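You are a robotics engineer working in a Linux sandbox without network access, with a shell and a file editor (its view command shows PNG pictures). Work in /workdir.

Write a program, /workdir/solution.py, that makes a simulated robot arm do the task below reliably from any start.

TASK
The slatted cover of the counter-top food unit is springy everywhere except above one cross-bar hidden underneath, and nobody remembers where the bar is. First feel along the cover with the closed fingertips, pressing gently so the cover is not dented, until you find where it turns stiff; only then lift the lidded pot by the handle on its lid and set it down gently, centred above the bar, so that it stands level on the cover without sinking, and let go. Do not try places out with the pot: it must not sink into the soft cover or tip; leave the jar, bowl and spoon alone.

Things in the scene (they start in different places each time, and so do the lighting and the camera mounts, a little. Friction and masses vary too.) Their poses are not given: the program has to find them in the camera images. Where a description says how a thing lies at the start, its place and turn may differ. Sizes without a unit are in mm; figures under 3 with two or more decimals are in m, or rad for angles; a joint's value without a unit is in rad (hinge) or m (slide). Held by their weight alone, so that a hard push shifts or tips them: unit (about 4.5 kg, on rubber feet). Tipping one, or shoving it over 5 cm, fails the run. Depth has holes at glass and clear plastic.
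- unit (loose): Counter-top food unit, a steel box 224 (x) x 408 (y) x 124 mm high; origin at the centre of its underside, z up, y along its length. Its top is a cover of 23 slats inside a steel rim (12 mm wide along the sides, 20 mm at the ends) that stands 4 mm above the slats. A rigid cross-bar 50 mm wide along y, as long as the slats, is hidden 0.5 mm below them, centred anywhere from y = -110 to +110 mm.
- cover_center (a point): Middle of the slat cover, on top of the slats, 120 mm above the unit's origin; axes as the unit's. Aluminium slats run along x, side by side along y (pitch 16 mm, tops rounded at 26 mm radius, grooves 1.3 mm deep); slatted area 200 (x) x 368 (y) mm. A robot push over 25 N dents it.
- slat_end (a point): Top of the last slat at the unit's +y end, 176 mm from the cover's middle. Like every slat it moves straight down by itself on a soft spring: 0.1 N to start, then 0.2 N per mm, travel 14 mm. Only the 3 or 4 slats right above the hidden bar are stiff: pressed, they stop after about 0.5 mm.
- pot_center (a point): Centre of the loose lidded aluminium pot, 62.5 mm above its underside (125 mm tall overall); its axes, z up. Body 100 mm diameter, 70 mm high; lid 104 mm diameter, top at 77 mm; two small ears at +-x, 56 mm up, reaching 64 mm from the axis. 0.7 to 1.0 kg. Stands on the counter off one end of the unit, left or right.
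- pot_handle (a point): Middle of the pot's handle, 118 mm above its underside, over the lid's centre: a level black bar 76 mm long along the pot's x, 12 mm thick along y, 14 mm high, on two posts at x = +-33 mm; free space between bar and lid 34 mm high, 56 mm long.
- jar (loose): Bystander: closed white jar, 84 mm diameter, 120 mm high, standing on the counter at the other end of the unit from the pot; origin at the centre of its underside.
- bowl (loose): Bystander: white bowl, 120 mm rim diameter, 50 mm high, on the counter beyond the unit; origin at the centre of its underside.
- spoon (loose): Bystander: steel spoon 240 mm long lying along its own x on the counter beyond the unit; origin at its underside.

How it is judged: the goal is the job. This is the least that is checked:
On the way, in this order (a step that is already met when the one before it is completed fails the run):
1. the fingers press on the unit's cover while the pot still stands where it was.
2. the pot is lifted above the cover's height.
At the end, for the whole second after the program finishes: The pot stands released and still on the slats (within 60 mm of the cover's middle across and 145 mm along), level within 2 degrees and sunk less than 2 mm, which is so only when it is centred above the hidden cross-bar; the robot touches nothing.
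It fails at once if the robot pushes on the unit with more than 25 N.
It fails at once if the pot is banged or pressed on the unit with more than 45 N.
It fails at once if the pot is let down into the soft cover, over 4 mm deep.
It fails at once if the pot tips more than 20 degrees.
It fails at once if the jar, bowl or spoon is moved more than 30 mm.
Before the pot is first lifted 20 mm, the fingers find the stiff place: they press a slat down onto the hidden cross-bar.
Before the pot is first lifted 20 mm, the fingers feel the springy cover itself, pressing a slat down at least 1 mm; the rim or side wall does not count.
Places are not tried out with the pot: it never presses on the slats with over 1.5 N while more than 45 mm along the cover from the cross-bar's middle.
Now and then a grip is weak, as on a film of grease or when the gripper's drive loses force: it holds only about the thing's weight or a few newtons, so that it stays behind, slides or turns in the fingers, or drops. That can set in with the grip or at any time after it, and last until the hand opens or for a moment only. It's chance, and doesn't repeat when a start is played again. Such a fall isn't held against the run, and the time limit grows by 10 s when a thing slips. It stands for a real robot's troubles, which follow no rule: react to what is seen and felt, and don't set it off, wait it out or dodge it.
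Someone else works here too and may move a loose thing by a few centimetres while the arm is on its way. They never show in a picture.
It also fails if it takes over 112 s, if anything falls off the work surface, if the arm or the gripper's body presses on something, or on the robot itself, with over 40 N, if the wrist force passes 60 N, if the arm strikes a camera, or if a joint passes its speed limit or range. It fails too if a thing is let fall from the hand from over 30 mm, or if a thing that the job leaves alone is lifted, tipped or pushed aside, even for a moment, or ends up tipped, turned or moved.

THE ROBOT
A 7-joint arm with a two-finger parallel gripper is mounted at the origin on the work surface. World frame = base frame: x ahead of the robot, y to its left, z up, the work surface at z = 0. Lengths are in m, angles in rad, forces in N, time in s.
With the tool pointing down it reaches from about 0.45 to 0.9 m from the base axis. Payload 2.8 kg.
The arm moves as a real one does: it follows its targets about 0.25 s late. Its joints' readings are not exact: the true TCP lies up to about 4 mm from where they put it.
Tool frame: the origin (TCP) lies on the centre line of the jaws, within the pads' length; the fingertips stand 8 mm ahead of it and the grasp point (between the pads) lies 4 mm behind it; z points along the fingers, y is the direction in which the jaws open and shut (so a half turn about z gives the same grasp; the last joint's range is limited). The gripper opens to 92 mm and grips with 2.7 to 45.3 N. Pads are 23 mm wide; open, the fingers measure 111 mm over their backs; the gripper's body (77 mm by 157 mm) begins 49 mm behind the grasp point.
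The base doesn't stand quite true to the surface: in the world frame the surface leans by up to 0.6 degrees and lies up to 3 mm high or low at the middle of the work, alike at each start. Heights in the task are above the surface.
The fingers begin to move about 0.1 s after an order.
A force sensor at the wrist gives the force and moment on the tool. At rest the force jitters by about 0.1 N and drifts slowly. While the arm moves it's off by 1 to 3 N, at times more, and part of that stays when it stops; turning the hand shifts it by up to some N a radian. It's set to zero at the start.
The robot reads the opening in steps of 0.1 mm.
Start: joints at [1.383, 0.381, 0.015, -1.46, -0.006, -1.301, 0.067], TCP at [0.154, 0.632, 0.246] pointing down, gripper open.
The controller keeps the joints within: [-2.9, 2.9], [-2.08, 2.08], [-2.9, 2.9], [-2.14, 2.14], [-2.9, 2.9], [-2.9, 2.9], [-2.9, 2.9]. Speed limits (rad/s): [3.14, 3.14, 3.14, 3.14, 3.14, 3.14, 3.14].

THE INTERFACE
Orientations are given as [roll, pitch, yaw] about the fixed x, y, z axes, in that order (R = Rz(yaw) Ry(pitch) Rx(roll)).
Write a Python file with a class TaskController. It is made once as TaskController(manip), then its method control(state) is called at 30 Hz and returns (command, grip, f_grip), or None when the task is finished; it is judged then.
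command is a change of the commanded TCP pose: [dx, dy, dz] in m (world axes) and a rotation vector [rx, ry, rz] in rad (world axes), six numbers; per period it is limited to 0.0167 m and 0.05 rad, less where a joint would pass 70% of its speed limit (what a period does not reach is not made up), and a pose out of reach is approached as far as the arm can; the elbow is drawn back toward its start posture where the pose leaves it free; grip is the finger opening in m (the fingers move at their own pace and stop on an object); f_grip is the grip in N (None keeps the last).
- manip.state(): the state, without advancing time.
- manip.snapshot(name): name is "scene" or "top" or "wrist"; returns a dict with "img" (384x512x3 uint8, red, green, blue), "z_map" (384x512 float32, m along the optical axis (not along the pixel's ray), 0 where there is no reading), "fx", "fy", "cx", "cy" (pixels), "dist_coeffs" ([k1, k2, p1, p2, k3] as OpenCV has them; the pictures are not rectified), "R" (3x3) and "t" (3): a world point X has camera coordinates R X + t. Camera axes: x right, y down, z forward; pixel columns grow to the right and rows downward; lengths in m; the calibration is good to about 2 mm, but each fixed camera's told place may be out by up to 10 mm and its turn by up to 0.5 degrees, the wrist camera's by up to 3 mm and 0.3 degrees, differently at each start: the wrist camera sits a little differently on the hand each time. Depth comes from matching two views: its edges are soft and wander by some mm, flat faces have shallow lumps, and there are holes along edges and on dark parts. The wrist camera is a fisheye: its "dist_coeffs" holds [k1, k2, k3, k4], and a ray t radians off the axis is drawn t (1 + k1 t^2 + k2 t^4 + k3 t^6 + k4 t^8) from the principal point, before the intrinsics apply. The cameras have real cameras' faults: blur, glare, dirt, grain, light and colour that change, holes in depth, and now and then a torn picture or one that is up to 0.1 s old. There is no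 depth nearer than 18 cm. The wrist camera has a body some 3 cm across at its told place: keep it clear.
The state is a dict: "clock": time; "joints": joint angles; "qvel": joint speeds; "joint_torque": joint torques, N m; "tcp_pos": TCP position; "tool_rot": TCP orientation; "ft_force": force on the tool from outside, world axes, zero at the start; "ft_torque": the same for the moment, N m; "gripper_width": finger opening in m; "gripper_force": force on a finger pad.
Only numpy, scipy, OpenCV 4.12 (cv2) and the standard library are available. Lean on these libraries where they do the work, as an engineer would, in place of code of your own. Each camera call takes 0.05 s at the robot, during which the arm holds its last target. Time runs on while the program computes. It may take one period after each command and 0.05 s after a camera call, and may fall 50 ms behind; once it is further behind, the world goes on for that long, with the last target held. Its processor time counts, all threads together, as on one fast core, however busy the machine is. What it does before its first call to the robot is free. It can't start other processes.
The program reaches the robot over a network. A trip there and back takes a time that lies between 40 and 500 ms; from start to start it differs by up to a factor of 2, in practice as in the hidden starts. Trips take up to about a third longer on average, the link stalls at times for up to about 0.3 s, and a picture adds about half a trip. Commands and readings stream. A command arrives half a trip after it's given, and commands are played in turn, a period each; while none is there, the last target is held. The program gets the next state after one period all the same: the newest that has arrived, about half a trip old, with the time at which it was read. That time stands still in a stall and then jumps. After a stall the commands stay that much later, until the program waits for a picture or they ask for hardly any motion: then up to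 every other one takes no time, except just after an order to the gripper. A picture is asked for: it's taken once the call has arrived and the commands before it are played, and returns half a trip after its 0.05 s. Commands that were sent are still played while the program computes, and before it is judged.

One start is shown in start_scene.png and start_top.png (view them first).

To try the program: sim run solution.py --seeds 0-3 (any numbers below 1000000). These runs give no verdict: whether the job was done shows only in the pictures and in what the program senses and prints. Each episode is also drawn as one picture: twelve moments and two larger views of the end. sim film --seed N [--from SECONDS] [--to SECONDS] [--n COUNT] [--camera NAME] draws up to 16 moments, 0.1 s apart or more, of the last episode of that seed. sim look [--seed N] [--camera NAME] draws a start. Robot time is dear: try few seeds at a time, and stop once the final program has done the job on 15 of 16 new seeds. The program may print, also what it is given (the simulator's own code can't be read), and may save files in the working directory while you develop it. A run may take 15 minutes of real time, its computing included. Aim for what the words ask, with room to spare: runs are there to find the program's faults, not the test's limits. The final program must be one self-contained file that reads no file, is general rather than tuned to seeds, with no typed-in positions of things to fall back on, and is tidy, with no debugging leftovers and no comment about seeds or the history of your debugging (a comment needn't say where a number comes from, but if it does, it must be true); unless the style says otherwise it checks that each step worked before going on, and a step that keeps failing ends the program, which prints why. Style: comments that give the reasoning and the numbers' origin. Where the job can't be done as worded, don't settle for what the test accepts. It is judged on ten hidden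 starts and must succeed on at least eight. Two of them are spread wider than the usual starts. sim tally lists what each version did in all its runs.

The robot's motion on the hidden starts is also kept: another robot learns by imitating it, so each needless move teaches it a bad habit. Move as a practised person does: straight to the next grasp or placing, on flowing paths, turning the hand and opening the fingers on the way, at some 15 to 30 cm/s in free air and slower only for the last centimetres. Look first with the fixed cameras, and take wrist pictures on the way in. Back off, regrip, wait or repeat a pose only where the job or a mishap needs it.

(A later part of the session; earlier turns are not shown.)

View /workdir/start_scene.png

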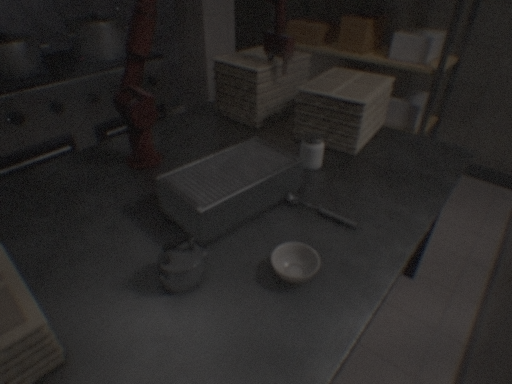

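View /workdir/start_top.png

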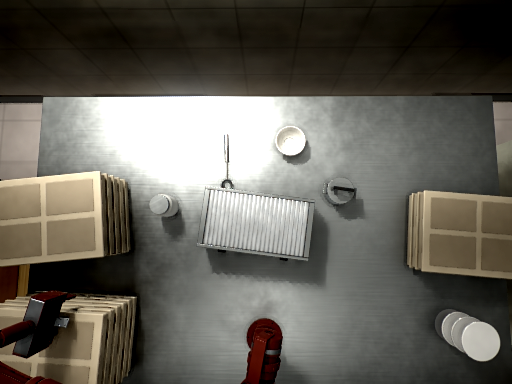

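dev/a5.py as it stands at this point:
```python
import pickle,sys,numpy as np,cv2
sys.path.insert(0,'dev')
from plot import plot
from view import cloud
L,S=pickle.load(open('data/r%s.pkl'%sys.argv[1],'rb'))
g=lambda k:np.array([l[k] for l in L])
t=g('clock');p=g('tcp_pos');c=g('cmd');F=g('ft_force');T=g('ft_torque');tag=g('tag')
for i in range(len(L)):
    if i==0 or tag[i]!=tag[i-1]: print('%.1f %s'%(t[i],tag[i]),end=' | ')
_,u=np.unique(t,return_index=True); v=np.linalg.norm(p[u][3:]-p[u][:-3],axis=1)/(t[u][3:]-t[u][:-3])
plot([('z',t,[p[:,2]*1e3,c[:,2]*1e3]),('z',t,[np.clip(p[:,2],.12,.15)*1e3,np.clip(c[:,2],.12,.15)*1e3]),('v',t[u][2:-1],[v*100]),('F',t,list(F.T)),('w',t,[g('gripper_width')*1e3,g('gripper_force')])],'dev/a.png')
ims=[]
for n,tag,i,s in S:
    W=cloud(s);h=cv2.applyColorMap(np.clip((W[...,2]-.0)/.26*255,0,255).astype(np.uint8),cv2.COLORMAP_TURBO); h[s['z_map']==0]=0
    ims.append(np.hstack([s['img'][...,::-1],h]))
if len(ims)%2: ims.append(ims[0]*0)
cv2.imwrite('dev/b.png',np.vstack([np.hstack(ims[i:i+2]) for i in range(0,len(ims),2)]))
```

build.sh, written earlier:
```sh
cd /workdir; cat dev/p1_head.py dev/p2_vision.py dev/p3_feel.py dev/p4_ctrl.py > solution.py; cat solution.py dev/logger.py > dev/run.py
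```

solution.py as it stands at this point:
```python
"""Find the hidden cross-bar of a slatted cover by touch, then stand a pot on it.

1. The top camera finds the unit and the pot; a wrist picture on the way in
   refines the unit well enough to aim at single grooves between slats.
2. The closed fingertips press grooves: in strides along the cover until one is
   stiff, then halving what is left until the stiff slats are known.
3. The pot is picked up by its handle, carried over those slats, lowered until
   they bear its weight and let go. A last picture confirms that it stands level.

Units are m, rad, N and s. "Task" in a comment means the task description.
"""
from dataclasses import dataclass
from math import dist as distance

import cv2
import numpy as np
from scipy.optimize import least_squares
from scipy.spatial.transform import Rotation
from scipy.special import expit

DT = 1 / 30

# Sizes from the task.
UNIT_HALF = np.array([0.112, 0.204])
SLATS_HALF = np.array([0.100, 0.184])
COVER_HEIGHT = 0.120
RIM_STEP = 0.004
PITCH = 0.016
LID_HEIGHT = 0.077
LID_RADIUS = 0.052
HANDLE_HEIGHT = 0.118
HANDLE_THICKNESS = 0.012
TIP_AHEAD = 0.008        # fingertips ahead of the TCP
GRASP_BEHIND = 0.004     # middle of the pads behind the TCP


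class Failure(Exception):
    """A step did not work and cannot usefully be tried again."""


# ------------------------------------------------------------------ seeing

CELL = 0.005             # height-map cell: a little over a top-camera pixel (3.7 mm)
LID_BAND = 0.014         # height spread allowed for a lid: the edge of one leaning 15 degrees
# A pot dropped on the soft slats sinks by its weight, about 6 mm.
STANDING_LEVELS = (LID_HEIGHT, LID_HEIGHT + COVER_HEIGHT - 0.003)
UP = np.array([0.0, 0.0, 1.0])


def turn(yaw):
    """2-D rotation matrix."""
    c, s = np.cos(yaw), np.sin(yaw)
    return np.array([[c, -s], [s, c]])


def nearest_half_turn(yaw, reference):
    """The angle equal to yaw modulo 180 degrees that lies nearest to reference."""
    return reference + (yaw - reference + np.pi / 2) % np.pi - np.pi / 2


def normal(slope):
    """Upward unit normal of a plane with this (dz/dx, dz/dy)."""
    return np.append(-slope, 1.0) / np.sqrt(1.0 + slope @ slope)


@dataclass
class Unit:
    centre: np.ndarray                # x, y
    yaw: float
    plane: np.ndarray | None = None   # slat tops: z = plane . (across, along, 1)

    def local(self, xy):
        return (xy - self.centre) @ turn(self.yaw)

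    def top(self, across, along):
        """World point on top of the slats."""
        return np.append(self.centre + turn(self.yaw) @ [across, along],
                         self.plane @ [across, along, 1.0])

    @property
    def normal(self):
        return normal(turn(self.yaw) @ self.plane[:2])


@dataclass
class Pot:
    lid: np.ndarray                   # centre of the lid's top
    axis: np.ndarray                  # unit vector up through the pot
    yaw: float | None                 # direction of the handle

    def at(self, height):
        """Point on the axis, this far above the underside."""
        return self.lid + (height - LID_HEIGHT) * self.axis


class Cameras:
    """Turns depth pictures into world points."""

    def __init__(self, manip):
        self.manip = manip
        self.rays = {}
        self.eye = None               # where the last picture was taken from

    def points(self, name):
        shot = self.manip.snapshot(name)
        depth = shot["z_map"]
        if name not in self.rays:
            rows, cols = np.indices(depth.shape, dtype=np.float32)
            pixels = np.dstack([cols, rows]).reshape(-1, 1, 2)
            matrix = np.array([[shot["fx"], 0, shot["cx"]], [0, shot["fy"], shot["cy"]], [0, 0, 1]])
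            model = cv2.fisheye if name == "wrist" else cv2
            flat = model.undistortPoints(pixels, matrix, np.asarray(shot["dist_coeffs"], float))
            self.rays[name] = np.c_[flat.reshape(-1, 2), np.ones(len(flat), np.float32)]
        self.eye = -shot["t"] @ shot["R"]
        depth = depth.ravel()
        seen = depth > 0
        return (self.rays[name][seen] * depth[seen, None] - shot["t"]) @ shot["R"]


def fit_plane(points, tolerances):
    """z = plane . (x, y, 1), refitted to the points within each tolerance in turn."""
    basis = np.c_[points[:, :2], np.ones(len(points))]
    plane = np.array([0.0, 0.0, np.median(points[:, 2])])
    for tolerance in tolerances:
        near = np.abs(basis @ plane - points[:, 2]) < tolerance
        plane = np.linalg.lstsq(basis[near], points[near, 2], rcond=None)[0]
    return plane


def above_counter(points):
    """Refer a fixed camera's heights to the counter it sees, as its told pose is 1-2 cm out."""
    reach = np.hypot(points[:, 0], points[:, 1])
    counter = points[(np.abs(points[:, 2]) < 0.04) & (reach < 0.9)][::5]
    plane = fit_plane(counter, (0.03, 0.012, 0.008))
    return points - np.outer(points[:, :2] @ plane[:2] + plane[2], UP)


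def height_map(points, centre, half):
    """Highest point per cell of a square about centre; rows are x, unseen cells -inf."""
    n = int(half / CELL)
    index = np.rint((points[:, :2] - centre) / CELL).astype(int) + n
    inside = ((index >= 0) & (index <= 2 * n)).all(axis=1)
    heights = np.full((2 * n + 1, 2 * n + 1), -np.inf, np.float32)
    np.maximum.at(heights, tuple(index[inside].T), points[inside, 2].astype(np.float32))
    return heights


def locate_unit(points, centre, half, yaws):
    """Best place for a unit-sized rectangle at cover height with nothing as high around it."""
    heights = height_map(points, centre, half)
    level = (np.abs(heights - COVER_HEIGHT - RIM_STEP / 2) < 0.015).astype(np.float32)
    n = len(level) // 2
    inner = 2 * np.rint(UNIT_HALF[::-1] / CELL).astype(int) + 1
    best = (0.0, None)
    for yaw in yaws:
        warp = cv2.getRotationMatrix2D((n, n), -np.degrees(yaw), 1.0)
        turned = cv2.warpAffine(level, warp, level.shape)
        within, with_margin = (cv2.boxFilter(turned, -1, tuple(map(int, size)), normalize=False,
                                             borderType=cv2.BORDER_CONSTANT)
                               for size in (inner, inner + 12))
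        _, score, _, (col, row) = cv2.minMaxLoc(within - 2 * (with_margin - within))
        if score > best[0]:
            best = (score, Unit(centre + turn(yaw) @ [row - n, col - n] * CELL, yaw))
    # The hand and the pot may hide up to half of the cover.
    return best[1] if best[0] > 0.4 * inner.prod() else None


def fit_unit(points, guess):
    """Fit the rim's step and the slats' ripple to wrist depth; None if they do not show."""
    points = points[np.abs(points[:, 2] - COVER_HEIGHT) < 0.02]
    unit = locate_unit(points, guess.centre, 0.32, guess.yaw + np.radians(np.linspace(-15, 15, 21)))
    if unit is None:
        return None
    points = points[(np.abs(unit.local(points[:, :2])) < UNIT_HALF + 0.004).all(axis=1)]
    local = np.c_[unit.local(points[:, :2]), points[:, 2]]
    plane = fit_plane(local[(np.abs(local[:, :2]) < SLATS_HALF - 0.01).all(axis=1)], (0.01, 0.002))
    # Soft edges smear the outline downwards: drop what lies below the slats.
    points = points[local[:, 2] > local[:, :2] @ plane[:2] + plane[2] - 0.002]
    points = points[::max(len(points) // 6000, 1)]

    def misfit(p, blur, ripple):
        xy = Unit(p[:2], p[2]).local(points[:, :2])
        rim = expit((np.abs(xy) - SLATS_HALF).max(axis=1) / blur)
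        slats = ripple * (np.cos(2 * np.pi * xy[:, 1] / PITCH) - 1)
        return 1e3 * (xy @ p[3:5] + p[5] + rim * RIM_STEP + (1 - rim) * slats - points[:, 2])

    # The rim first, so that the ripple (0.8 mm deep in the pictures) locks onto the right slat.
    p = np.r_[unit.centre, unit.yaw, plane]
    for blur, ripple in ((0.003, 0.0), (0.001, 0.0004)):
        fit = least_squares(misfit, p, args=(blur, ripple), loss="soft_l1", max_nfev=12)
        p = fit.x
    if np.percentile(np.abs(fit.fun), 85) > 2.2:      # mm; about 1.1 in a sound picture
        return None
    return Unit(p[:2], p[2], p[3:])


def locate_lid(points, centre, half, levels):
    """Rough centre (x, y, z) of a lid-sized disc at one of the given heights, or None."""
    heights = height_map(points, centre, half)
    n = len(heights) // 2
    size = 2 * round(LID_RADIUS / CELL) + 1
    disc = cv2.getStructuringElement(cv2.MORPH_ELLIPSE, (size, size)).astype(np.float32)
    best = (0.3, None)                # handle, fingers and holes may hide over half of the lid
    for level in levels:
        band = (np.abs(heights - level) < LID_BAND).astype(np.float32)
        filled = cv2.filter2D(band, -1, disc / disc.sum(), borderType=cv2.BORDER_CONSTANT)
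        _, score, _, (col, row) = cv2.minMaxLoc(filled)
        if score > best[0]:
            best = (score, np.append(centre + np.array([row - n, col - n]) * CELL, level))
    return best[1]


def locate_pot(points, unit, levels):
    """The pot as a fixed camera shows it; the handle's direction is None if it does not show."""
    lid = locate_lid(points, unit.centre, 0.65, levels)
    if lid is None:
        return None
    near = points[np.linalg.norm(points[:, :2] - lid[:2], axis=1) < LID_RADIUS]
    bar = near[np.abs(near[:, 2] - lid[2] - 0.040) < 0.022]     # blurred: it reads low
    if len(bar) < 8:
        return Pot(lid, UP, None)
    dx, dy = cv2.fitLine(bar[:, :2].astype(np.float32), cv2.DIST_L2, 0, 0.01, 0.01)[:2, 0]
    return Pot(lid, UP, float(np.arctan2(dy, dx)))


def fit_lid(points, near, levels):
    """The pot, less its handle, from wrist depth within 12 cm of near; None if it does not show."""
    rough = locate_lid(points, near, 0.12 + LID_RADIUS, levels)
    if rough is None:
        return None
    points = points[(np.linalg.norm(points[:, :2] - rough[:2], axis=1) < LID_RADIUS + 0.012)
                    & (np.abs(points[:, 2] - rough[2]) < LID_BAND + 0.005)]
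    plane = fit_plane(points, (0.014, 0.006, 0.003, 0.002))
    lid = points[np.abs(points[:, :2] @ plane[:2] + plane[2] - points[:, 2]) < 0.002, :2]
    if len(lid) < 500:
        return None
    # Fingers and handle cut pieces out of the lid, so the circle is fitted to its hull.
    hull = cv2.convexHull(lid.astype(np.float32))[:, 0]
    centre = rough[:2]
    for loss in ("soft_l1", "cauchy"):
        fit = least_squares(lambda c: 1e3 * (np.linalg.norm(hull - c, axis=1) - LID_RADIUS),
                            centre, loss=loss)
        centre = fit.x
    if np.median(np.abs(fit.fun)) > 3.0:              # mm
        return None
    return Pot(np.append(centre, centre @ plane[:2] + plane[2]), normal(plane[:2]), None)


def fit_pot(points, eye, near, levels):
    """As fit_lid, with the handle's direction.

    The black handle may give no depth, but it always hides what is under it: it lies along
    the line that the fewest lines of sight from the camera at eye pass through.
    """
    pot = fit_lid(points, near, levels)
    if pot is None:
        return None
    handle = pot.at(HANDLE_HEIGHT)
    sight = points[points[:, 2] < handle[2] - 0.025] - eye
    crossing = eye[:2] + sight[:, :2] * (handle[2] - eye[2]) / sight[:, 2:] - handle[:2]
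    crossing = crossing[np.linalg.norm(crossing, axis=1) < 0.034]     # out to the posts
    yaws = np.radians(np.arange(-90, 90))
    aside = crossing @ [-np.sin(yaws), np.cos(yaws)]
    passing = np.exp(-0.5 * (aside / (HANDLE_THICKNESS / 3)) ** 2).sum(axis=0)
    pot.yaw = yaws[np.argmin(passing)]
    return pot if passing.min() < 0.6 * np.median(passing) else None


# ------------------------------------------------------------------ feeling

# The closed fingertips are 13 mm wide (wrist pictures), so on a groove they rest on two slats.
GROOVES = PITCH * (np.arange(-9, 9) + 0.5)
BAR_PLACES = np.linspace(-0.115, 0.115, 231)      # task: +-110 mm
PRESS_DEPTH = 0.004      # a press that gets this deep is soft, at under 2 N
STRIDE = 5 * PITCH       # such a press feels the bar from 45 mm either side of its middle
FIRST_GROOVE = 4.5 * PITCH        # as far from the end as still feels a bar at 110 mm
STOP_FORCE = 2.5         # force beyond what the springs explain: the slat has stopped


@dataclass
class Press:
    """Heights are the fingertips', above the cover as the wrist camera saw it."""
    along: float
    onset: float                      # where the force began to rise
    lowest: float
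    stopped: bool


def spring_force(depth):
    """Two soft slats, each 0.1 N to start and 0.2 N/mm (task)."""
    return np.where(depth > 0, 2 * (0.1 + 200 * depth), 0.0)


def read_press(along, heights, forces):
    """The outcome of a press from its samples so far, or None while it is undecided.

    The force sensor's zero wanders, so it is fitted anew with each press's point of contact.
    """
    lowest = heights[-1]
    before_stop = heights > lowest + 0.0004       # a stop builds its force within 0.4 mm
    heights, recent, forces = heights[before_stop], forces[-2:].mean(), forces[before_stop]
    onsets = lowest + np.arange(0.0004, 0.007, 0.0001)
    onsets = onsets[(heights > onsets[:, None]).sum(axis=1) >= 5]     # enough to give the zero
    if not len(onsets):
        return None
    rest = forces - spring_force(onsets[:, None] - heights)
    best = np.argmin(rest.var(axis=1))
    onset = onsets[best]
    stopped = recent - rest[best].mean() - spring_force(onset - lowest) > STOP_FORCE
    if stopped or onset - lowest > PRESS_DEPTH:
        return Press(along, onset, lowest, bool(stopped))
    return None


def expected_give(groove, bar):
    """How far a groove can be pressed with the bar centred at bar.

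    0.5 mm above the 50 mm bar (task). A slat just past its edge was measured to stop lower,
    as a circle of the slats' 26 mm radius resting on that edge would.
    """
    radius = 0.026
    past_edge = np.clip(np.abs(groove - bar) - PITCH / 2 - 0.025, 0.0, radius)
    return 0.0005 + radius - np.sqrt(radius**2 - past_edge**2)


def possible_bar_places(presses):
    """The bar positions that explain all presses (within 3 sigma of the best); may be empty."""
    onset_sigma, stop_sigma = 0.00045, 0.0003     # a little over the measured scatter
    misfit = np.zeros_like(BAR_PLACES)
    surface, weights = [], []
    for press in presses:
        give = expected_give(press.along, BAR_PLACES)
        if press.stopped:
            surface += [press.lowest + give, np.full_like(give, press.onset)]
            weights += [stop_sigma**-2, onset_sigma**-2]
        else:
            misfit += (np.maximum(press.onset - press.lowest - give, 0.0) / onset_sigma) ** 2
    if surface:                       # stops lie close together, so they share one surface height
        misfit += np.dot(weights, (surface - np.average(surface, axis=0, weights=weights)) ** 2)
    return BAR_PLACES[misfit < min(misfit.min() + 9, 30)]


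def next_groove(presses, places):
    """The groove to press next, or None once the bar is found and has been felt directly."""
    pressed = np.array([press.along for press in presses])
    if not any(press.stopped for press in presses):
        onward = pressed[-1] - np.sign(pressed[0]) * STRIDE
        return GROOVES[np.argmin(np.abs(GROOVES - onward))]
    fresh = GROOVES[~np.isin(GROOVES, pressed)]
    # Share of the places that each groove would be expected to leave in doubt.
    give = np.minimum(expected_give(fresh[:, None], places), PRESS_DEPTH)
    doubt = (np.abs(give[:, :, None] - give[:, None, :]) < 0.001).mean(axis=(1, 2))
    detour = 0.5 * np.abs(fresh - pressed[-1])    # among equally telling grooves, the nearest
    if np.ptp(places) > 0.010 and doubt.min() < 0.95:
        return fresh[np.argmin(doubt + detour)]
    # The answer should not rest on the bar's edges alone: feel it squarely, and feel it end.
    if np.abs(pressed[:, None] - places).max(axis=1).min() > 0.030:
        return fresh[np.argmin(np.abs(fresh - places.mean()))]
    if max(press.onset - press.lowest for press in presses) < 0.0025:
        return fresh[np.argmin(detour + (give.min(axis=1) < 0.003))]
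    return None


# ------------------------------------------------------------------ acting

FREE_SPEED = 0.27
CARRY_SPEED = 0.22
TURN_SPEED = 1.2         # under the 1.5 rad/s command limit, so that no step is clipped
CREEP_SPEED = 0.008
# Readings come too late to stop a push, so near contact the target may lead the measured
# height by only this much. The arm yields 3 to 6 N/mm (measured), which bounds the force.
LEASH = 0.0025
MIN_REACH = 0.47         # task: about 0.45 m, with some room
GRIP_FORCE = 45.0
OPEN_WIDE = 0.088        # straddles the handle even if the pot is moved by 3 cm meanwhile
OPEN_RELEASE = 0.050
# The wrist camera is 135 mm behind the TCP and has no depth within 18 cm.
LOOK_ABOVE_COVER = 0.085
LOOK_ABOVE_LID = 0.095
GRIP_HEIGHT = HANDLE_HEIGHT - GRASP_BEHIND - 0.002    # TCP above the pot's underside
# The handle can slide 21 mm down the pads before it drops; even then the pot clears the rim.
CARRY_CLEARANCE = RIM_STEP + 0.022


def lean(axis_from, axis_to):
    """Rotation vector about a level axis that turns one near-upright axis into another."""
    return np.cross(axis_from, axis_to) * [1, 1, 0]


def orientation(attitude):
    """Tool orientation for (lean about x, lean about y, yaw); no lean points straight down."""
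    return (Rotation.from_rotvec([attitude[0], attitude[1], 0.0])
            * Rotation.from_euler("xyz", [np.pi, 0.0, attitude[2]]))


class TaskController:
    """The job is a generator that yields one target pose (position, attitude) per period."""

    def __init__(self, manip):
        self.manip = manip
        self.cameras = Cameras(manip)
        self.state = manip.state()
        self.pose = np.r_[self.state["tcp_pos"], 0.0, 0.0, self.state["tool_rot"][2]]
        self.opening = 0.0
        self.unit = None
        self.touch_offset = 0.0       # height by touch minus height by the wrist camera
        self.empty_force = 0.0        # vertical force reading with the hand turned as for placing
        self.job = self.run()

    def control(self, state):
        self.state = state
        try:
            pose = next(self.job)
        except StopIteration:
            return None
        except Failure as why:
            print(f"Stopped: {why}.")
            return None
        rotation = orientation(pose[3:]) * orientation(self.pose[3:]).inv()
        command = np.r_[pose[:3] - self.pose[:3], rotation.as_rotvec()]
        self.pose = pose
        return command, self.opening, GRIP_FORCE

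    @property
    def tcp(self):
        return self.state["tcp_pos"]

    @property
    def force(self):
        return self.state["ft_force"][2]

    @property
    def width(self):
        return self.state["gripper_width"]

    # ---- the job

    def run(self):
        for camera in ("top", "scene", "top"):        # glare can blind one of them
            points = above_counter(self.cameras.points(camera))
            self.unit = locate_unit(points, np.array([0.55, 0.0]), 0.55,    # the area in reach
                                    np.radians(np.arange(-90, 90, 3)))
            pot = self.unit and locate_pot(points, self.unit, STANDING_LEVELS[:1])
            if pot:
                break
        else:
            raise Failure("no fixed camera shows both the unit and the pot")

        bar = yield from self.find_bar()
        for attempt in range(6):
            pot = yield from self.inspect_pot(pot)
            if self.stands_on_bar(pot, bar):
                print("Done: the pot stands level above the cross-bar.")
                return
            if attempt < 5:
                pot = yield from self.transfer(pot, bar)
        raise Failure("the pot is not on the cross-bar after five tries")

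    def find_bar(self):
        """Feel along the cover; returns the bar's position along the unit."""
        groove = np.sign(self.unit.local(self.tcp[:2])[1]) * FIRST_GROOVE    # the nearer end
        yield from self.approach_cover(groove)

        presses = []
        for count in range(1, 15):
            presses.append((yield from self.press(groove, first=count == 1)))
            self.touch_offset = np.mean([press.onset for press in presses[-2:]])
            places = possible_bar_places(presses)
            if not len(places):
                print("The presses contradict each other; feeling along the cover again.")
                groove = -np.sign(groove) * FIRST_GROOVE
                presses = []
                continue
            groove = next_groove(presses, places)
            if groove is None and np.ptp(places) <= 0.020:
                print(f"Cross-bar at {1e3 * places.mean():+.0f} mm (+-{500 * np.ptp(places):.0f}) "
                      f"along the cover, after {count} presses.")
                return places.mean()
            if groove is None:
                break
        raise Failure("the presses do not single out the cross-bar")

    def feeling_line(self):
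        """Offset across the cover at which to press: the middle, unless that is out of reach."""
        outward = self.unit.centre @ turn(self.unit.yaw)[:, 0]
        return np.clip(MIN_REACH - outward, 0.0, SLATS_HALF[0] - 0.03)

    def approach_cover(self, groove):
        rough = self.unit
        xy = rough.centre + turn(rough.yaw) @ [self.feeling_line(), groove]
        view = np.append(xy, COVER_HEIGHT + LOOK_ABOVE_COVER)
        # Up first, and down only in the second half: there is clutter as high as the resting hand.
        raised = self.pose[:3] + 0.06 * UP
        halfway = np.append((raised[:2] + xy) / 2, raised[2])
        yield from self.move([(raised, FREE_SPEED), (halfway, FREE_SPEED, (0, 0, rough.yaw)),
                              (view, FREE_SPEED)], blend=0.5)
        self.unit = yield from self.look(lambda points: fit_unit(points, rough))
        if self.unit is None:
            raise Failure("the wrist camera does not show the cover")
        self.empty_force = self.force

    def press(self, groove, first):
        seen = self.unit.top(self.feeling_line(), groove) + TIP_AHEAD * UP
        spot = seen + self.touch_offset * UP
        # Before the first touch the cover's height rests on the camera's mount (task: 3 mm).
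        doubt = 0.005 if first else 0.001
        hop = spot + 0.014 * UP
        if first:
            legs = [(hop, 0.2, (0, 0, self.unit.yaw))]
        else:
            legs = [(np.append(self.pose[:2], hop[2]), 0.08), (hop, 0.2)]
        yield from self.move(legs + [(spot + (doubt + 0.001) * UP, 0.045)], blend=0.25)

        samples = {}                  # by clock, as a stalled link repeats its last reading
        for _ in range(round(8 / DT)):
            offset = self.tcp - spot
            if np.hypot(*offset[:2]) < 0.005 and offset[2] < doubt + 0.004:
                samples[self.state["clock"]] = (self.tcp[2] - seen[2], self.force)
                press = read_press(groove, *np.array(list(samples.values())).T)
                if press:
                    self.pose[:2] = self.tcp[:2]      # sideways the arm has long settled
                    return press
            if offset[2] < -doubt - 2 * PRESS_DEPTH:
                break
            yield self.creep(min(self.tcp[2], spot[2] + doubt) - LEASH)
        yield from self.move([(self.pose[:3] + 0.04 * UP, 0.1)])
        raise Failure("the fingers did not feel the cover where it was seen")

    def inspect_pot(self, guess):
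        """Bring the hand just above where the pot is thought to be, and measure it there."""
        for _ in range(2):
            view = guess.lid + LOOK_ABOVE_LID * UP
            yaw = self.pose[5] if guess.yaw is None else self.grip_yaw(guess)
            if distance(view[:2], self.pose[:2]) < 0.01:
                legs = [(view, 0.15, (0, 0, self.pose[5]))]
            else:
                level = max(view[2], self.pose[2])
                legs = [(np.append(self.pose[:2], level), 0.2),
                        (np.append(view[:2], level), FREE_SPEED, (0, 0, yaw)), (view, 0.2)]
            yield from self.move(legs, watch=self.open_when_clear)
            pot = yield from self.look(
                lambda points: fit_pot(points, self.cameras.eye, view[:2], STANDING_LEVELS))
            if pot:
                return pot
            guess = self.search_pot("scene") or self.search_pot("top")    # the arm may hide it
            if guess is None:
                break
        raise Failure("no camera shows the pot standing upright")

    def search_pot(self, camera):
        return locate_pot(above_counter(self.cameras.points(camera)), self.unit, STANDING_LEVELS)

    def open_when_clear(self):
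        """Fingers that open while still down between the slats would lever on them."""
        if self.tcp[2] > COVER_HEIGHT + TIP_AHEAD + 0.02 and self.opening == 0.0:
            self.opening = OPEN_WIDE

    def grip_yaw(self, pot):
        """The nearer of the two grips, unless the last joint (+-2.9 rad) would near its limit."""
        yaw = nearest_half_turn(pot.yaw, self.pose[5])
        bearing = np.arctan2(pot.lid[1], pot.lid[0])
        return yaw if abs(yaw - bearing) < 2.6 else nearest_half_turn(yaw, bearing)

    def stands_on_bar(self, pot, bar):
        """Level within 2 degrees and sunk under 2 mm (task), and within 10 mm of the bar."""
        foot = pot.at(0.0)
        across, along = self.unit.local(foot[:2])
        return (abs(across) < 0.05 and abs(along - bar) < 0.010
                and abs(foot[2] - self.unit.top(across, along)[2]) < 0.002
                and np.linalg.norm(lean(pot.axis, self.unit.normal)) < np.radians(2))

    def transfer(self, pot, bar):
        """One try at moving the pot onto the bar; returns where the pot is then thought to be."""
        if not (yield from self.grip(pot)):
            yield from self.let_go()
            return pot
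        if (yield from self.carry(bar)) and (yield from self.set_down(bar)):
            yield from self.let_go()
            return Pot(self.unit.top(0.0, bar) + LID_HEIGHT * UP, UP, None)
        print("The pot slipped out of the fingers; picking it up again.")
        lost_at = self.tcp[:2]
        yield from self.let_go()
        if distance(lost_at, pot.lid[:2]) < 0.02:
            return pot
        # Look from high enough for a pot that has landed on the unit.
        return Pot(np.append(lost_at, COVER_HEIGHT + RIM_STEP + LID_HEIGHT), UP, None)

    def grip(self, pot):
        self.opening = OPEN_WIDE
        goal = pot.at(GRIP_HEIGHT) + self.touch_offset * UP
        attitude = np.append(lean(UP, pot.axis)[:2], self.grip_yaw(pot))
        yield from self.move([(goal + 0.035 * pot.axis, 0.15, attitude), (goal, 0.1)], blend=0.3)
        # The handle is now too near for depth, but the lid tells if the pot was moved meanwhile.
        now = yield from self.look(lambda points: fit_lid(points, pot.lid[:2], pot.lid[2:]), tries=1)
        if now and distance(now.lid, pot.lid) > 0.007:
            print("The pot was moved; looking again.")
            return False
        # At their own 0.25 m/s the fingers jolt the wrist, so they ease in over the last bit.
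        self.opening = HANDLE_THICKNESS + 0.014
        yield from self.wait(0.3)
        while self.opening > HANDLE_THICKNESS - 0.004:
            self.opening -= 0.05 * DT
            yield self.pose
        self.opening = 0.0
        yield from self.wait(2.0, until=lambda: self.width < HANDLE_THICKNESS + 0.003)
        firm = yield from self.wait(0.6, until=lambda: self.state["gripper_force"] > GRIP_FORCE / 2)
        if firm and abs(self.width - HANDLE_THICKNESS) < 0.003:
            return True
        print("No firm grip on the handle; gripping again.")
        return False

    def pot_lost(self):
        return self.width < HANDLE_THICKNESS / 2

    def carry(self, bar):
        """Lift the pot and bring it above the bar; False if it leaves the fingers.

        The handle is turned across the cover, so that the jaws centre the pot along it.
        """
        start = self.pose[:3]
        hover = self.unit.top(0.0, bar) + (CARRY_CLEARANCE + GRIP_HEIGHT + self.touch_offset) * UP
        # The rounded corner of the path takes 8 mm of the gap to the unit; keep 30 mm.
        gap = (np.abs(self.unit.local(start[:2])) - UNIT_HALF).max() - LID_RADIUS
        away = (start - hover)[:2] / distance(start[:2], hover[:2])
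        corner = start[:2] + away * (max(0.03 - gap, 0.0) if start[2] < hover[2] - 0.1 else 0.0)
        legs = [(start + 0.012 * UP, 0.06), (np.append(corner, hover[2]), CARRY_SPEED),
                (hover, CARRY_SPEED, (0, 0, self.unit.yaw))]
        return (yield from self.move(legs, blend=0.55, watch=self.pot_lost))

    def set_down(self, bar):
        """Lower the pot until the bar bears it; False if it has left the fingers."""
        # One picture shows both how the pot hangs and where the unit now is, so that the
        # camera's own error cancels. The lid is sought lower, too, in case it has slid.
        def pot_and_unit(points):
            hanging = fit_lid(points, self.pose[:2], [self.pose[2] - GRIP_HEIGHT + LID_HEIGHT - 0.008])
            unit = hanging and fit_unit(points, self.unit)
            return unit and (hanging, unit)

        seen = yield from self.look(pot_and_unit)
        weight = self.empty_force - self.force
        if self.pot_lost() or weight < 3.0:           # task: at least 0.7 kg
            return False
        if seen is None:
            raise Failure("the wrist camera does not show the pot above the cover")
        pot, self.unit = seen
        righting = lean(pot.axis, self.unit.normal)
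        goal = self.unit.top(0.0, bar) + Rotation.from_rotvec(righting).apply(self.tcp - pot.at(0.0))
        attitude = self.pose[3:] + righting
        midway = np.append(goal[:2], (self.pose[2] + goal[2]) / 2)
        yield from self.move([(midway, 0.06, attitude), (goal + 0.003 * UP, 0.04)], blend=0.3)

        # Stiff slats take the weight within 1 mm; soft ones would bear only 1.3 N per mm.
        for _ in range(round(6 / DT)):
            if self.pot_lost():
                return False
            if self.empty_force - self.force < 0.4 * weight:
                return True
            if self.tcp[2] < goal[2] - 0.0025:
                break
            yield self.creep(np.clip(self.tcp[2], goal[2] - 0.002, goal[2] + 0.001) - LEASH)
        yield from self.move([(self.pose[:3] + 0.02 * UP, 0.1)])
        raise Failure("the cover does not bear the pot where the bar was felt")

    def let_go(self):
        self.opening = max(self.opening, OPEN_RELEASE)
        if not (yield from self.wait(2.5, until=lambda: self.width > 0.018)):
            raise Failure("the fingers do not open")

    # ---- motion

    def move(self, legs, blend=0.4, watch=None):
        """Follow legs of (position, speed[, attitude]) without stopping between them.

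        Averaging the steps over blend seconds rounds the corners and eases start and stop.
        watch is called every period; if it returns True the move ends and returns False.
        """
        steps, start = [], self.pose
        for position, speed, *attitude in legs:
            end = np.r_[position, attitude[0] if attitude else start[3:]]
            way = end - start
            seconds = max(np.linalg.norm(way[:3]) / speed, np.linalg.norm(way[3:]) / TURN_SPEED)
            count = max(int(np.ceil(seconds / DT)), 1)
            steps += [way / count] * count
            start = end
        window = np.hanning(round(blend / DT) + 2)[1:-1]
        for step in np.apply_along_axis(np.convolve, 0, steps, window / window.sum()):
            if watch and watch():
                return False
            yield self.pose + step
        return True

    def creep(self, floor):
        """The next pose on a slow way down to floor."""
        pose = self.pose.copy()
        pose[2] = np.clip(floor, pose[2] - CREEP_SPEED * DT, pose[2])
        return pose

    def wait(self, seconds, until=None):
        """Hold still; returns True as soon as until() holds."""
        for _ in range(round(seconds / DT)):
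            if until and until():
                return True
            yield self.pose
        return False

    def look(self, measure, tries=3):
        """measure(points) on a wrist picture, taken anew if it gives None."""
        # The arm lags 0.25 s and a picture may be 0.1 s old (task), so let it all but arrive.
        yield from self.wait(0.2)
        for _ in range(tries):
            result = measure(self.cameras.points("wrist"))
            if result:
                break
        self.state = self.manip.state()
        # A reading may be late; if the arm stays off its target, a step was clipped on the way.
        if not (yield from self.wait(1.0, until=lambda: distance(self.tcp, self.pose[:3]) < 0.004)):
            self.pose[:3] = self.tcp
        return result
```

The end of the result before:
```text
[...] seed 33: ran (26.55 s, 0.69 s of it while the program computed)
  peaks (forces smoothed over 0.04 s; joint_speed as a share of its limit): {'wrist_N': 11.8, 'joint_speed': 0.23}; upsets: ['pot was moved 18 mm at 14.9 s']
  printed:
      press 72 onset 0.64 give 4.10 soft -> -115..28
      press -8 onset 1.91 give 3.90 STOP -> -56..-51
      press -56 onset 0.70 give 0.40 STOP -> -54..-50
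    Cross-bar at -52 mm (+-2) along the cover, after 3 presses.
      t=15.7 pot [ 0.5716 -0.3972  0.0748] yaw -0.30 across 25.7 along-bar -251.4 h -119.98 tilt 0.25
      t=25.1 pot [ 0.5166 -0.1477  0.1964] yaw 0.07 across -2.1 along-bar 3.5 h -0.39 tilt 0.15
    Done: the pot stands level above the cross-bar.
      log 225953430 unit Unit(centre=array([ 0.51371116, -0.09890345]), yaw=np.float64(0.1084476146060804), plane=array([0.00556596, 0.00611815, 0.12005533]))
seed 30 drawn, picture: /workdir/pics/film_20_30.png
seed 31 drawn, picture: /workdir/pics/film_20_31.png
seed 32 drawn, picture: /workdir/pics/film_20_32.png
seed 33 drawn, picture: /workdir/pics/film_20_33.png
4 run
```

```bash
cd /workdir; cat > dev/t6.py <<'E'
import pickle,numpy as np,glob,sys
from scipy.spatial.transform import Rotation as Ro
np.set_printoptions(precision=1,suppress=True,linewidth=200)
for f in sorted(glob.glob('data/r*.pkl'))[-int(sys.argv[1]):]:
    L,S=pickle.load(open(f,'rb')); print(f)
    for n,tg,i,s in S:
        if n!='wrist' or i+2>=len(L): continue
        l=L[i+1]; R=Ro.from_euler('xyz',l['tool_rot']).as_matrix(); eye=-s['t']@s['R']
        print('  ',tg,(eye-R@[.0832,-.0187,-.135]-l['tcp_pos'])*1e3,(l['tcp_pos']-L[i-1]['cmd'])*1e3,'dt %.2f'%(l['clock']-L[i-1]['clock']))
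E
python3 dev/t6.py 4; python3 dev/a5.py 225959530
```

View /workdir/dev/a.png

```text
data/r225953430.pkl
   approach_cover/run [-2.8 -0.5  1.8] [ 1.3 -0.1  0.4] dt 0.67
   inspect_pot/run [-2.6  3.5  0.4] [-0.3  0.5  0.5] dt 0.54
   grip/run [-0.  -0.1  2.1] [-0.2 -0.6  0.9] dt 0.50
   set_down/run [ 0.4 -1.1 -0.1] [ 0.8 -1.4  0.3] dt 0.50
data/r225957010.pkl
   approach_cover/run [-1.9  0.6  1. ] [ 0.6 -0.6  0.6] dt 0.40
   inspect_pot/run [-0.8  2.4  1.5] [-0.5  0.8 -0.6] dt 0.45
   grip/run [-0.2  0.   4.6] [-0.4 -0.3  0. ] dt 0.32
   set_down/run [ 1.  -1.5 -0.1] [-0.6 -0.8  0.3] dt 0.37
data/r225959530.pkl
   approach_cover/run [-1.3  0.6  2.9] [ 1.  -0.4  0.4] dt 0.67
   inspect_pot/run [-0.6  4.7  0.8] [-0.3  1.7  0.6] dt 0.45
   grip/run [ 0.  -0.   1.9] [-0.1  0.4  0.9] dt 0.48
   set_down/run [-0.8 -1.4  1.2] [-0.2  0.   0.4] dt 0.68
data/r225962188.pkl
   approach_cover/run [-2.4  0.1  2.1] [ 1.2 -0.3  0.8] dt 0.62
   inspect_pot/run [-0.8 -3.3  0.5] [-0.3 -1.8  0.7] dt 0.44
   grip/run [-0.1  0.2  1.5] [-0.3  0.3  0.9] dt 0.46
   set_down/run [0.4 1.  1. ] [-0.1  0.2  0.9] dt 0.49
0.0 find_bar/approach_cover/move | 3.6 find_bar/approach_cover/look/wait | 3.8 find_bar/press/move | 5.2 find_bar/press | 7.6 find_bar/press/move | 8.6 find_bar/press | 9.8 find_bar/press/move | 10.7 find_bar/press | 12.0 find_bar/press/move | 13.2 find_bar/press | 15.2 inspect_pot/move | 17.9 inspect_pot/look/wait | 18.1 transfer/grip/move | 19.4 transfer/grip/look/wait | 19.6 transfer/grip/wait | 20.3 transfer/grip | 20.5 transfer/grip/wait | 21.1 transfer/carry/move | 25.3 transfer/set_down/look/wait | 25.5 transfer/set_down/move | 26.9 transfer/set_down | 28.0 transfer/let_go/wait | 28.5 inspect_pot/move | 29.4 inspect_pot/look/wait | 29.6  |
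```

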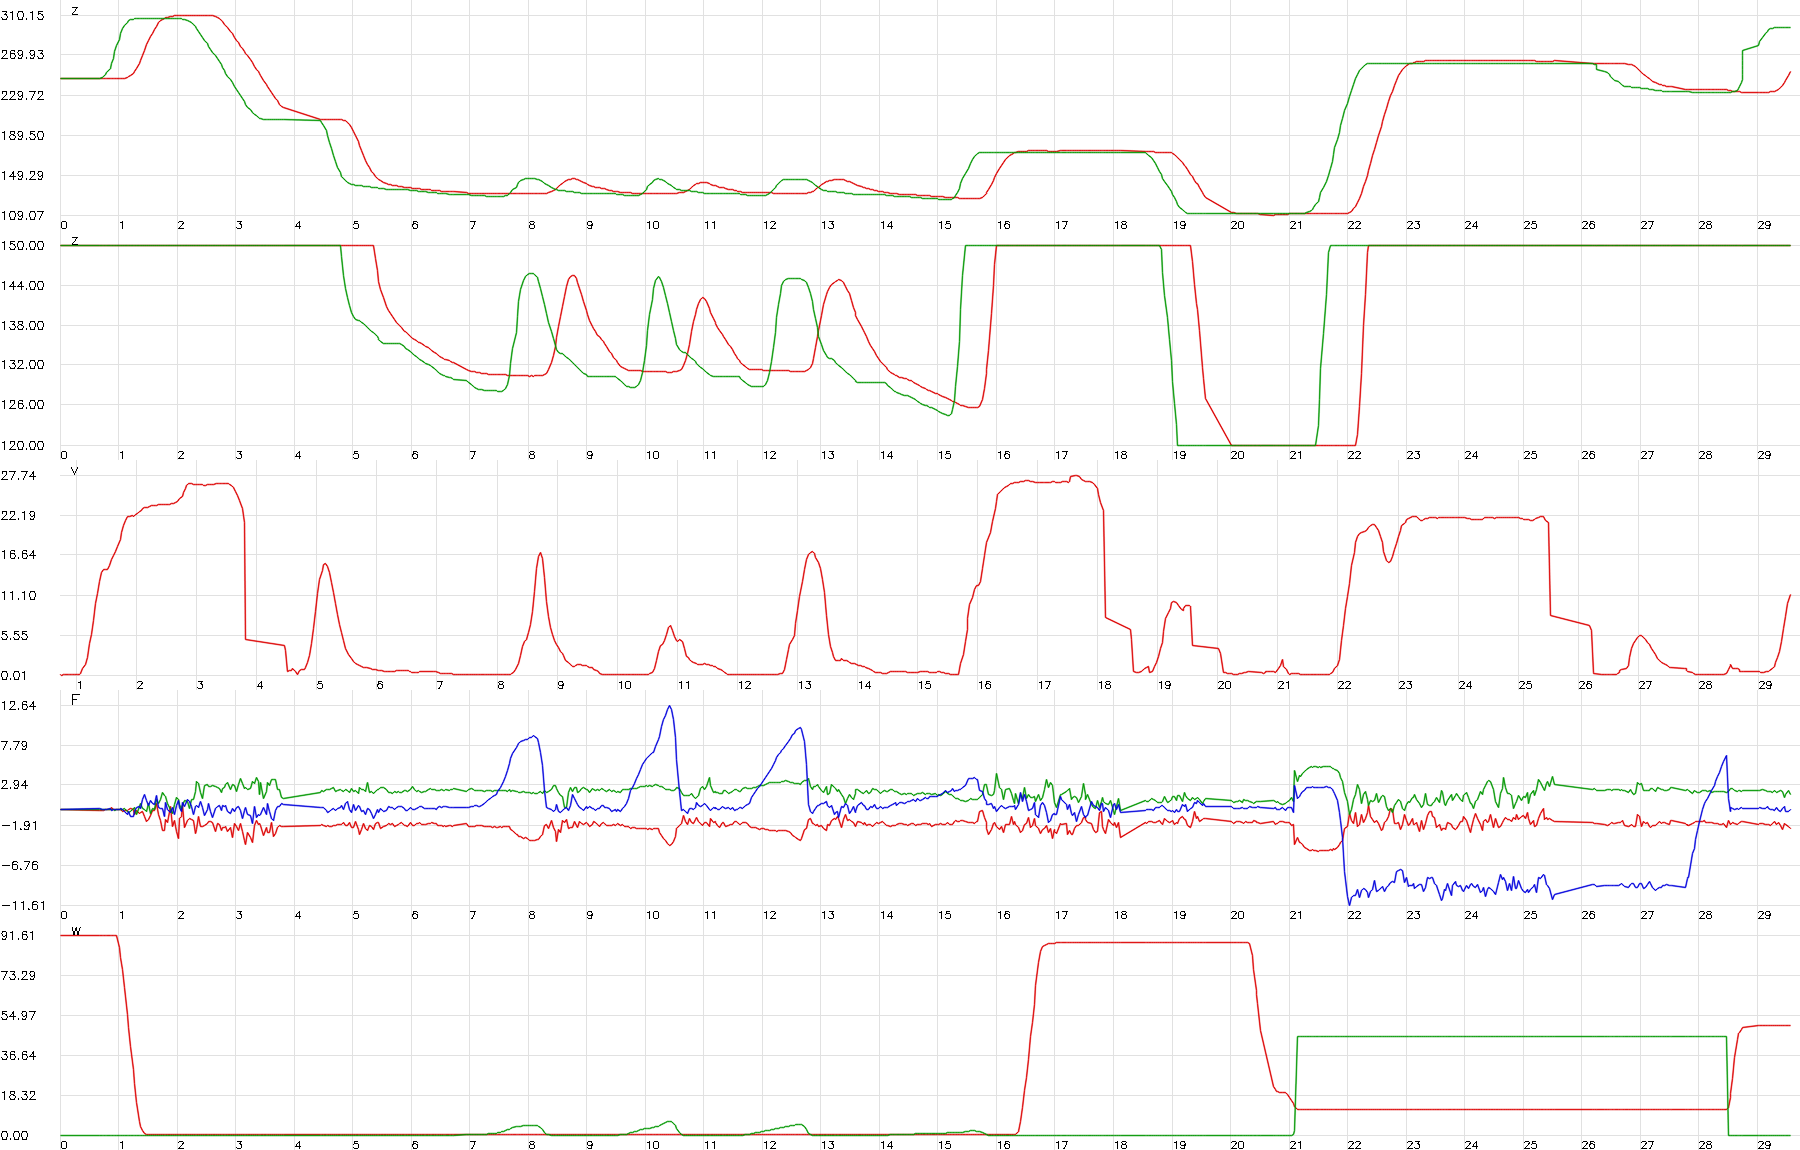

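```bash
cd /workdir; cat > dev/t7.py <<'E'
import sys,pickle,glob,numpy as np
exec(open('solution.py').read())
np.set_printoptions(precision=1,suppress=True,linewidth=200)
class M:
    def snapshot(s,n): return s.s
m=M(); C=Cameras(m); ims=[]
for f in sorted(glob.glob('data/r*.pkl'))[-int(sys.argv[1]):]:
    L,S=pickle.load(open(f,'rb')); print(f); row=[]; u0=None
    for n,tg,i,s in S:
        m.s=s; P=C.points(n)
        if n=='top': u=locate_unit(above_counter(P),np.array([.55,0]),.55,np.radians(np.arange(-90,90,3))); continue
        if n!='wrist': continue
        Rt=s['R'].T@np.array([[0,-.9501,-.312],[1,.0004,-.0011],[.0011,-.312,.9501]]).T; tcp=C.eye-Rt@[.0832,-.0187,-.135]
        if 'approach' in tg: u0=u=fit_unit(P,u); continue
        lv=STANDING_LEVELS if 'inspect' in tg else [tcp[2]-.043]
        q=fit_lid(P,tcp[:2],lv)
        if q is None: continue
        print('   %-16s lid-tcp(tool)'%tg,Rt.T@(q.lid-tcp)*1e3,end='')
        if q.lid[2]>.15:
            u=fit_unit(P,u); print(' unit',u0.local(u.centre)*1e3,'lid',u0.local(q.lid[:2])*1e3,'foot',u0.local(q.at(0)[:2])*1e3,'tcp',u0.local(tcp[:2])*1e3,end='')
        print()
        im=np.zeros((320,320,3),np.uint8); d=(P-q.lid)@Rt; k=(np.abs(d[:,:2])<.078).all(1)&(d[:,2]<.03); d=d[k]
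        c=np.where((np.abs((P[k]-q.lid)@q.axis)<.002)[:,None],[255,255,255],[0,90,200]); im[(160-d[:,0]*2e3).astype(int),(160+d[:,1]*2e3).astype(int)]=c; cv2.circle(im,(160,160),104,(0,255,0)); row.append(im)
    k=[l for l in L if l['tag']=='transfer/let_go/wait']; print('   release tcp',u0.local(k[-1]['tcp_pos'][:2])*1e3)
    ims.append(np.hstack(row[-4:]))
cv2.imwrite('dev/a.png',np.vstack(ims[-4:]))
E
python3 dev/t7.py 4
```

View /workdir/dev/a.png

```text
data/r225953430.pkl
   inspect_pot/run  lid-tcp(tool) [23.3 -5.8 98.1]
   grip/run         lid-tcp(tool) [ 2.5 -4.5 39.3]
   set_down/run     lid-tcp(tool) [ 3.   2.7 34.7] unit [-0.4 -0.9] lid [  3.4 -56.9] foot [  3.4 -56.9] tcp [  0.5 -54.2]
   inspect_pot/run  lid-tcp(tool) [-2.  -3.2 91.6] unit [-0.3 -0.8] lid [ -2.7 -49.8] foot [ -2.5 -49.4] tcp [ -0.8 -53. ]
   release tcp [ -3.7 -50.6]
data/r225957010.pkl
   inspect_pot/run  lid-tcp(tool) [  0.  -10.6  98. ]
   grip/run         lid-tcp(tool) [-2.1  0.5 40.6]
   set_down/run     lid-tcp(tool) [-3.   0.4 36.1] unit [0.9 0.2] lid [-2.7 78.5] foot [-2.8 78.7] tcp [ 0.3 79. ]
   inspect_pot/run  lid-tcp(tool) [ 4.2  1.6 92.9] unit [ 0.8 -0.1] lid [ 5.2 79.5] foot [ 5.8 80.4] tcp [ 1.  81.1]
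   release tcp [ 2.3 81.4]
data/r225959530.pkl
   inspect_pot/run  lid-tcp(tool) [-2.2 22.  96.6]
   grip/run         lid-tcp(tool) [ 1.1 -0.1 36.5]
   set_down/run     lid-tcp(tool) [ 1.8  2.7 33.3] unit [0.5 0.6] lid [  1.4 101.7] foot [  1.5 101.6] tcp [ -0.5 104.4]
   inspect_pot/run  lid-tcp(tool) [-1.6 -4.2 92.7] unit [0.4 0.4] lid [ -1.3 111.8] foot [ -1.  112.8] tcp [  0.3 107.4]
   release tcp [ -1.7 110.1]
data/r225962188.pkl
   inspect_pot/run  lid-tcp(tool) [-11.8 -16.3  87.7]
   grip/run         lid-tcp(tool) [ 3.8  0.2 34.8]
   set_down/run     lid-tcp(tool) [ 2.3  5.  32.5] unit [-0.3 -0.8] lid [  2.9 -44.7] foot [  3.  -44.7] tcp [  0.6 -39.6]
   inspect_pot/run  lid-tcp(tool) [-2.5 -3.4 91.6] unit [-0.1 -1.2] lid [ -3.1 -38.2] foot [ -2.9 -38.1] tcp [ -0.7 -41.6]
   release tcp [ -1.9 -38.9]
```

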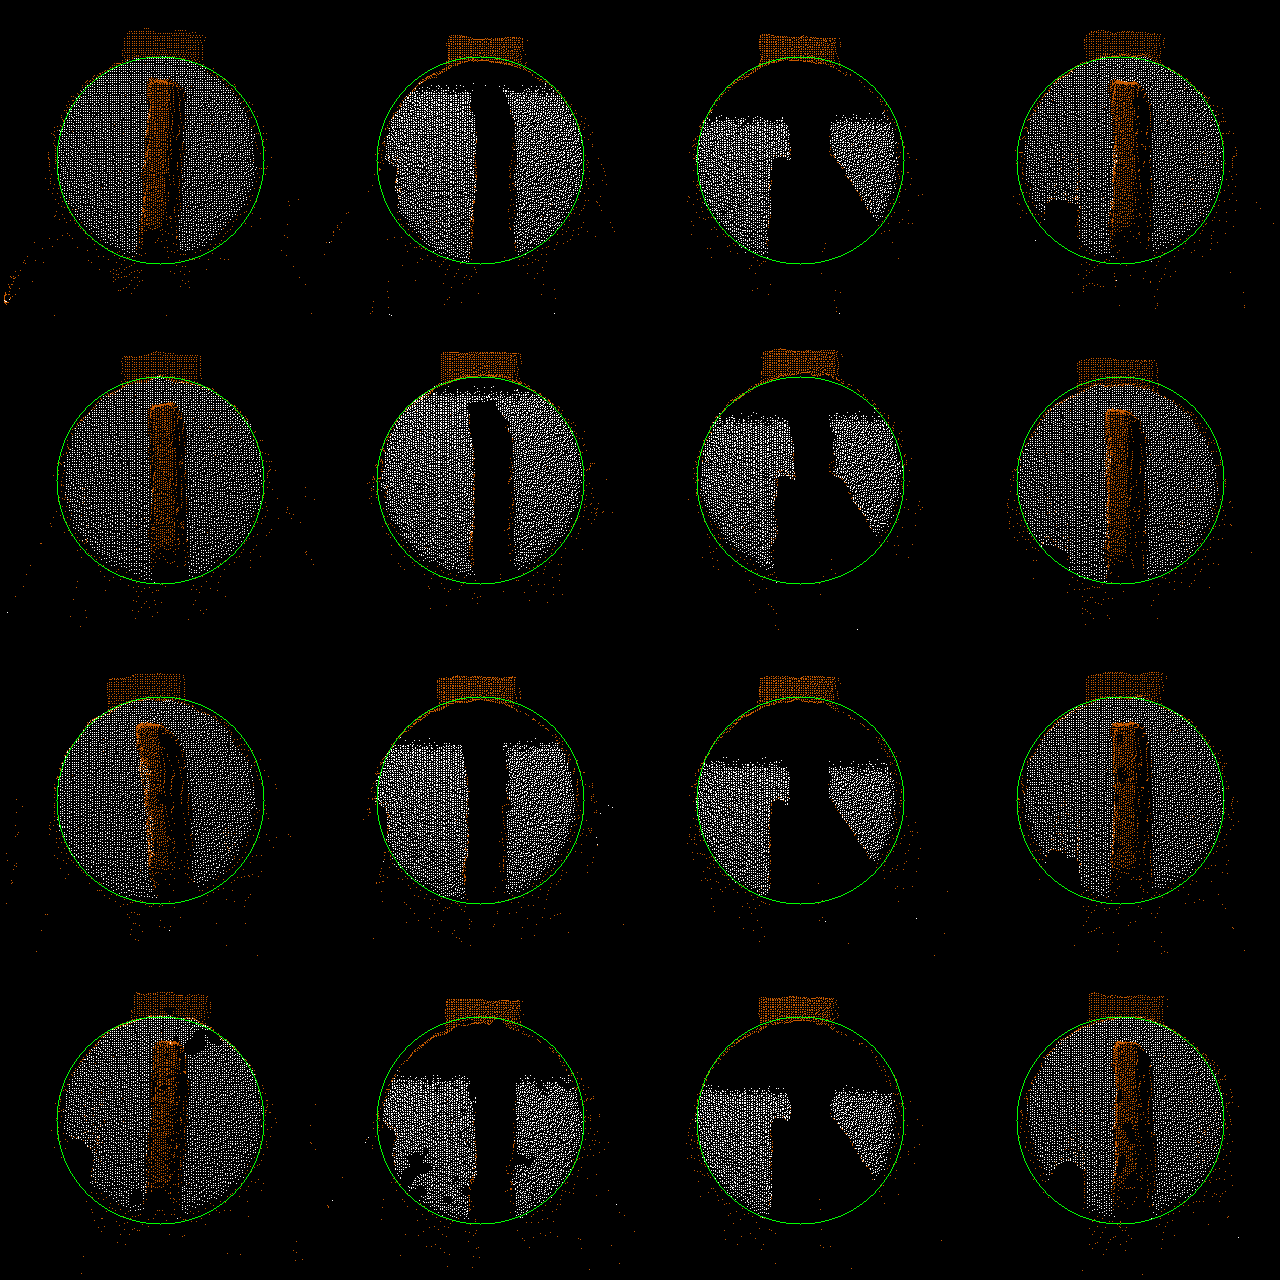

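```bash
cd /workdir; python3 - <<'E'
s=open('dev/p2_vision.py').read()
i=s.index("    # Fingers and handle cut pieces"); j=s.index("    return Pot(np.append(centre, centre @")
s=s[:i]+'''    # Fingers and handle cut pieces out of the lid, so the circle is fitted to its hull, less
    # stray pixels. Soft edges shave 1 to 3 mm off all round, so the radius is fitted too.
    cells = np.floor((lid - lid.min(axis=0)) / 0.003).astype(int)
    cells = np.ravel_multi_index(cells.T, cells.max(axis=0) + 1)
    lid = lid[np.bincount(cells)[cells] >= 3]
    if len(lid) < 300:
        return None
    hull = cv2.convexHull(lid.astype(np.float32))[:, 0]
    circle = np.append(rough[:2], LID_RADIUS - 0.002)
    for loss in ("soft_l1", "cauchy"):
        fit = least_squares(lambda c: 1e3 * (np.linalg.norm(hull - c[:2], axis=1) - c[2]),
                            circle, loss=loss)
        circle = fit.x
    centre, radius = circle[:2], circle[2]
    if abs(radius - LID_RADIUS) > 0.007 or np.median(np.abs(fit.fun)) > 2.0:      # the latter in mm
        return None
'''+s[j:]
s=s.replace('''    if len(lid) < 500:
        return None
''','''    if len(lid) < 300:
        return None
''',1)
open('dev/p2_vision.py','w').write(s)
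E
sh dev/build.sh
cat > dev/t8.py <<'E'
import sys,pickle,glob,numpy as np
exec(open('solution.py').read().replace("    centre, radius = circle[:2], circle[2]\n","    centre, radius = circle[:2], circle[2]; global RR; RR=(radius*1e3,np.median(np.abs(fit.fun)))\n"))
np.set_printoptions(precision=1,suppress=True,linewidth=200)
class M:
    def snapshot(s,n): return s.s
m=M(); C=Cameras(m)
for f in sorted(glob.glob('data/r*.pkl')):
    L,S=pickle.load(open(f,'rb')); print(f[-13:-4],end='')
    for n,tg,i,s in S:
        if n!='wrist' or 'approach' in tg: continue
        m.s=s; P=C.points(n)
        Rt=s['R'].T@np.array([[0,-.9501,-.312],[1,.0004,-.0011],[.0011,-.312,.9501]]).T; tcp=C.eye-Rt@[.0832,-.0187,-.135]
        q=fit_lid(P,tcp[:2],STANDING_LEVELS if 'inspect' in tg else [tcp[2]-.043])
        if q is None: print(' | None',end=''); continue
        d=(P-q.lid)@Rt; e=d[(d[:,0]>.055)&(d[:,0]<.062)&(abs(d[:,1])<.04)&(abs(d[:,2]-.02)<.006)]
        ear=np.mean(np.percentile(e[:,1],[2,98]))*1e3 if len(e)>20 else np.nan
        print(' | %s y%5.1f ear%5.1f r%.1f m%.1f'%(tg[:4],(Rt.T@(q.lid-tcp))[1]*1e3,ear,*RR),end='')
    print()
E
python3 dev/t8.py
```

```text
225180580 | insp y 39.4 ear  0.8 r49.9 m0.2 | grip y  0.7 ear  0.4 r50.1 m0.3 | set_ y  2.1 ear -0.2 r49.6 m0.5 | insp y -1.8 ear  0.2 r49.8 m0.3
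225186024 | insp y -7.4 ear -6.0 r49.8 m0.2 | grip y  1.5 ear  0.7 r50.3 m0.3 | set_ y -0.6 ear  0.2 r50.2 m0.3 | insp y  1.6 ear  0.4 r49.5 m0.3
225186441 | insp y -2.9 ear -4.8 r50.1 m0.5 | grip y  1.1 ear -0.1 r50.2 m0.3 | set_ y  1.9 ear  0.1 r50.0 m0.4 | insp y -0.7 ear  1.6 r49.6 m0.5
225190154 | insp y  5.1 ear -9.8 r50.7 m0.5 | grip y -0.4 ear -0.7 r50.9 m0.3 | set_ y  0.8 ear -0.0 r50.7 m0.2 | insp y  1.4 ear -0.5 r50.2 m0.4
225393808 | insp y-22.1 ear -1.3 r49.2 m0.4 | grip y  2.0 ear -1.8 r49.7 m0.4 | insp y  0.9 ear -0.2 r49.7 m0.4 | grip y  2.5 ear -2.1 r49.9 m0.3 | set_ y  0.9 ear  0.1 r49.7 m0.4 | insp y  0.9 ear  0.3 r49.5 m0.3
225461050 | insp y  6.1 ear -1.1 r49.9 m0.5 | grip y  0.8 ear -0.5 r50.2 m0.4 | insp y-39.2 ear -2.3 r49.7 m0.4 | grip y -2.6 ear  6.0 r50.3 m0.3 | set_ y  0.8 ear -0.5 r50.0 m0.5 | insp y  1.0 ear  0.3 r50.1 m0.4
225523121 | insp y -7.5 ear -8.2 r49.8 m0.4 | grip y  2.3 ear -1.0 r50.3 m0.2 | insp y-15.6 ear  0.6 r49.8 m0.3 | grip y  2.1 ear -2.2 r50.1 m0.4 | set_ y -0.3 ear -0.4 r50.1 m0.2 | insp y -0.6 ear -1.0 r49.6 m0.3
225567950 | insp y-31.5 ear -3.5 r49.9 m0.3 | grip y -0.8 ear  0.0 r50.5 m0.6 | None | None | None
225953430 | insp y -7.3 ear  3.0 r49.7 m0.3 | grip y -2.5 ear  1.0 r49.9 m0.5 | set_ y  1.1 ear  0.5 r50.2 m0.2 | insp y -1.3 ear -0.4 r49.7 m0.3
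225957010 | insp y -8.8 ear -1.5 r50.0 m0.3 | grip y  1.4 ear -0.9 r50.0 m0.3 | set_ y  0.8 ear -0.3 r50.1 m0.6 | insp y  0.3 ear -0.8 r49.5 m0.2
225959530 | insp y 19.4 ear -4.7 r49.6 m0.3 | grip y -2.5 ear  0.8 r49.9 m0.3 | set_ y  0.8 ear  0.9 r49.6 m0.2 | insp y -2.4 ear  0.8 r49.8 m0.3
225962188 | insp y-14.6 ear  4.1 r49.6 m0.4 | grip y  1.7 ear  0.1 r49.5 m0.4 | set_ y  3.2 ear -0.0 r49.4 m0.3 | insp y -0.5 ear  0.1 r49.1 m0.3
```

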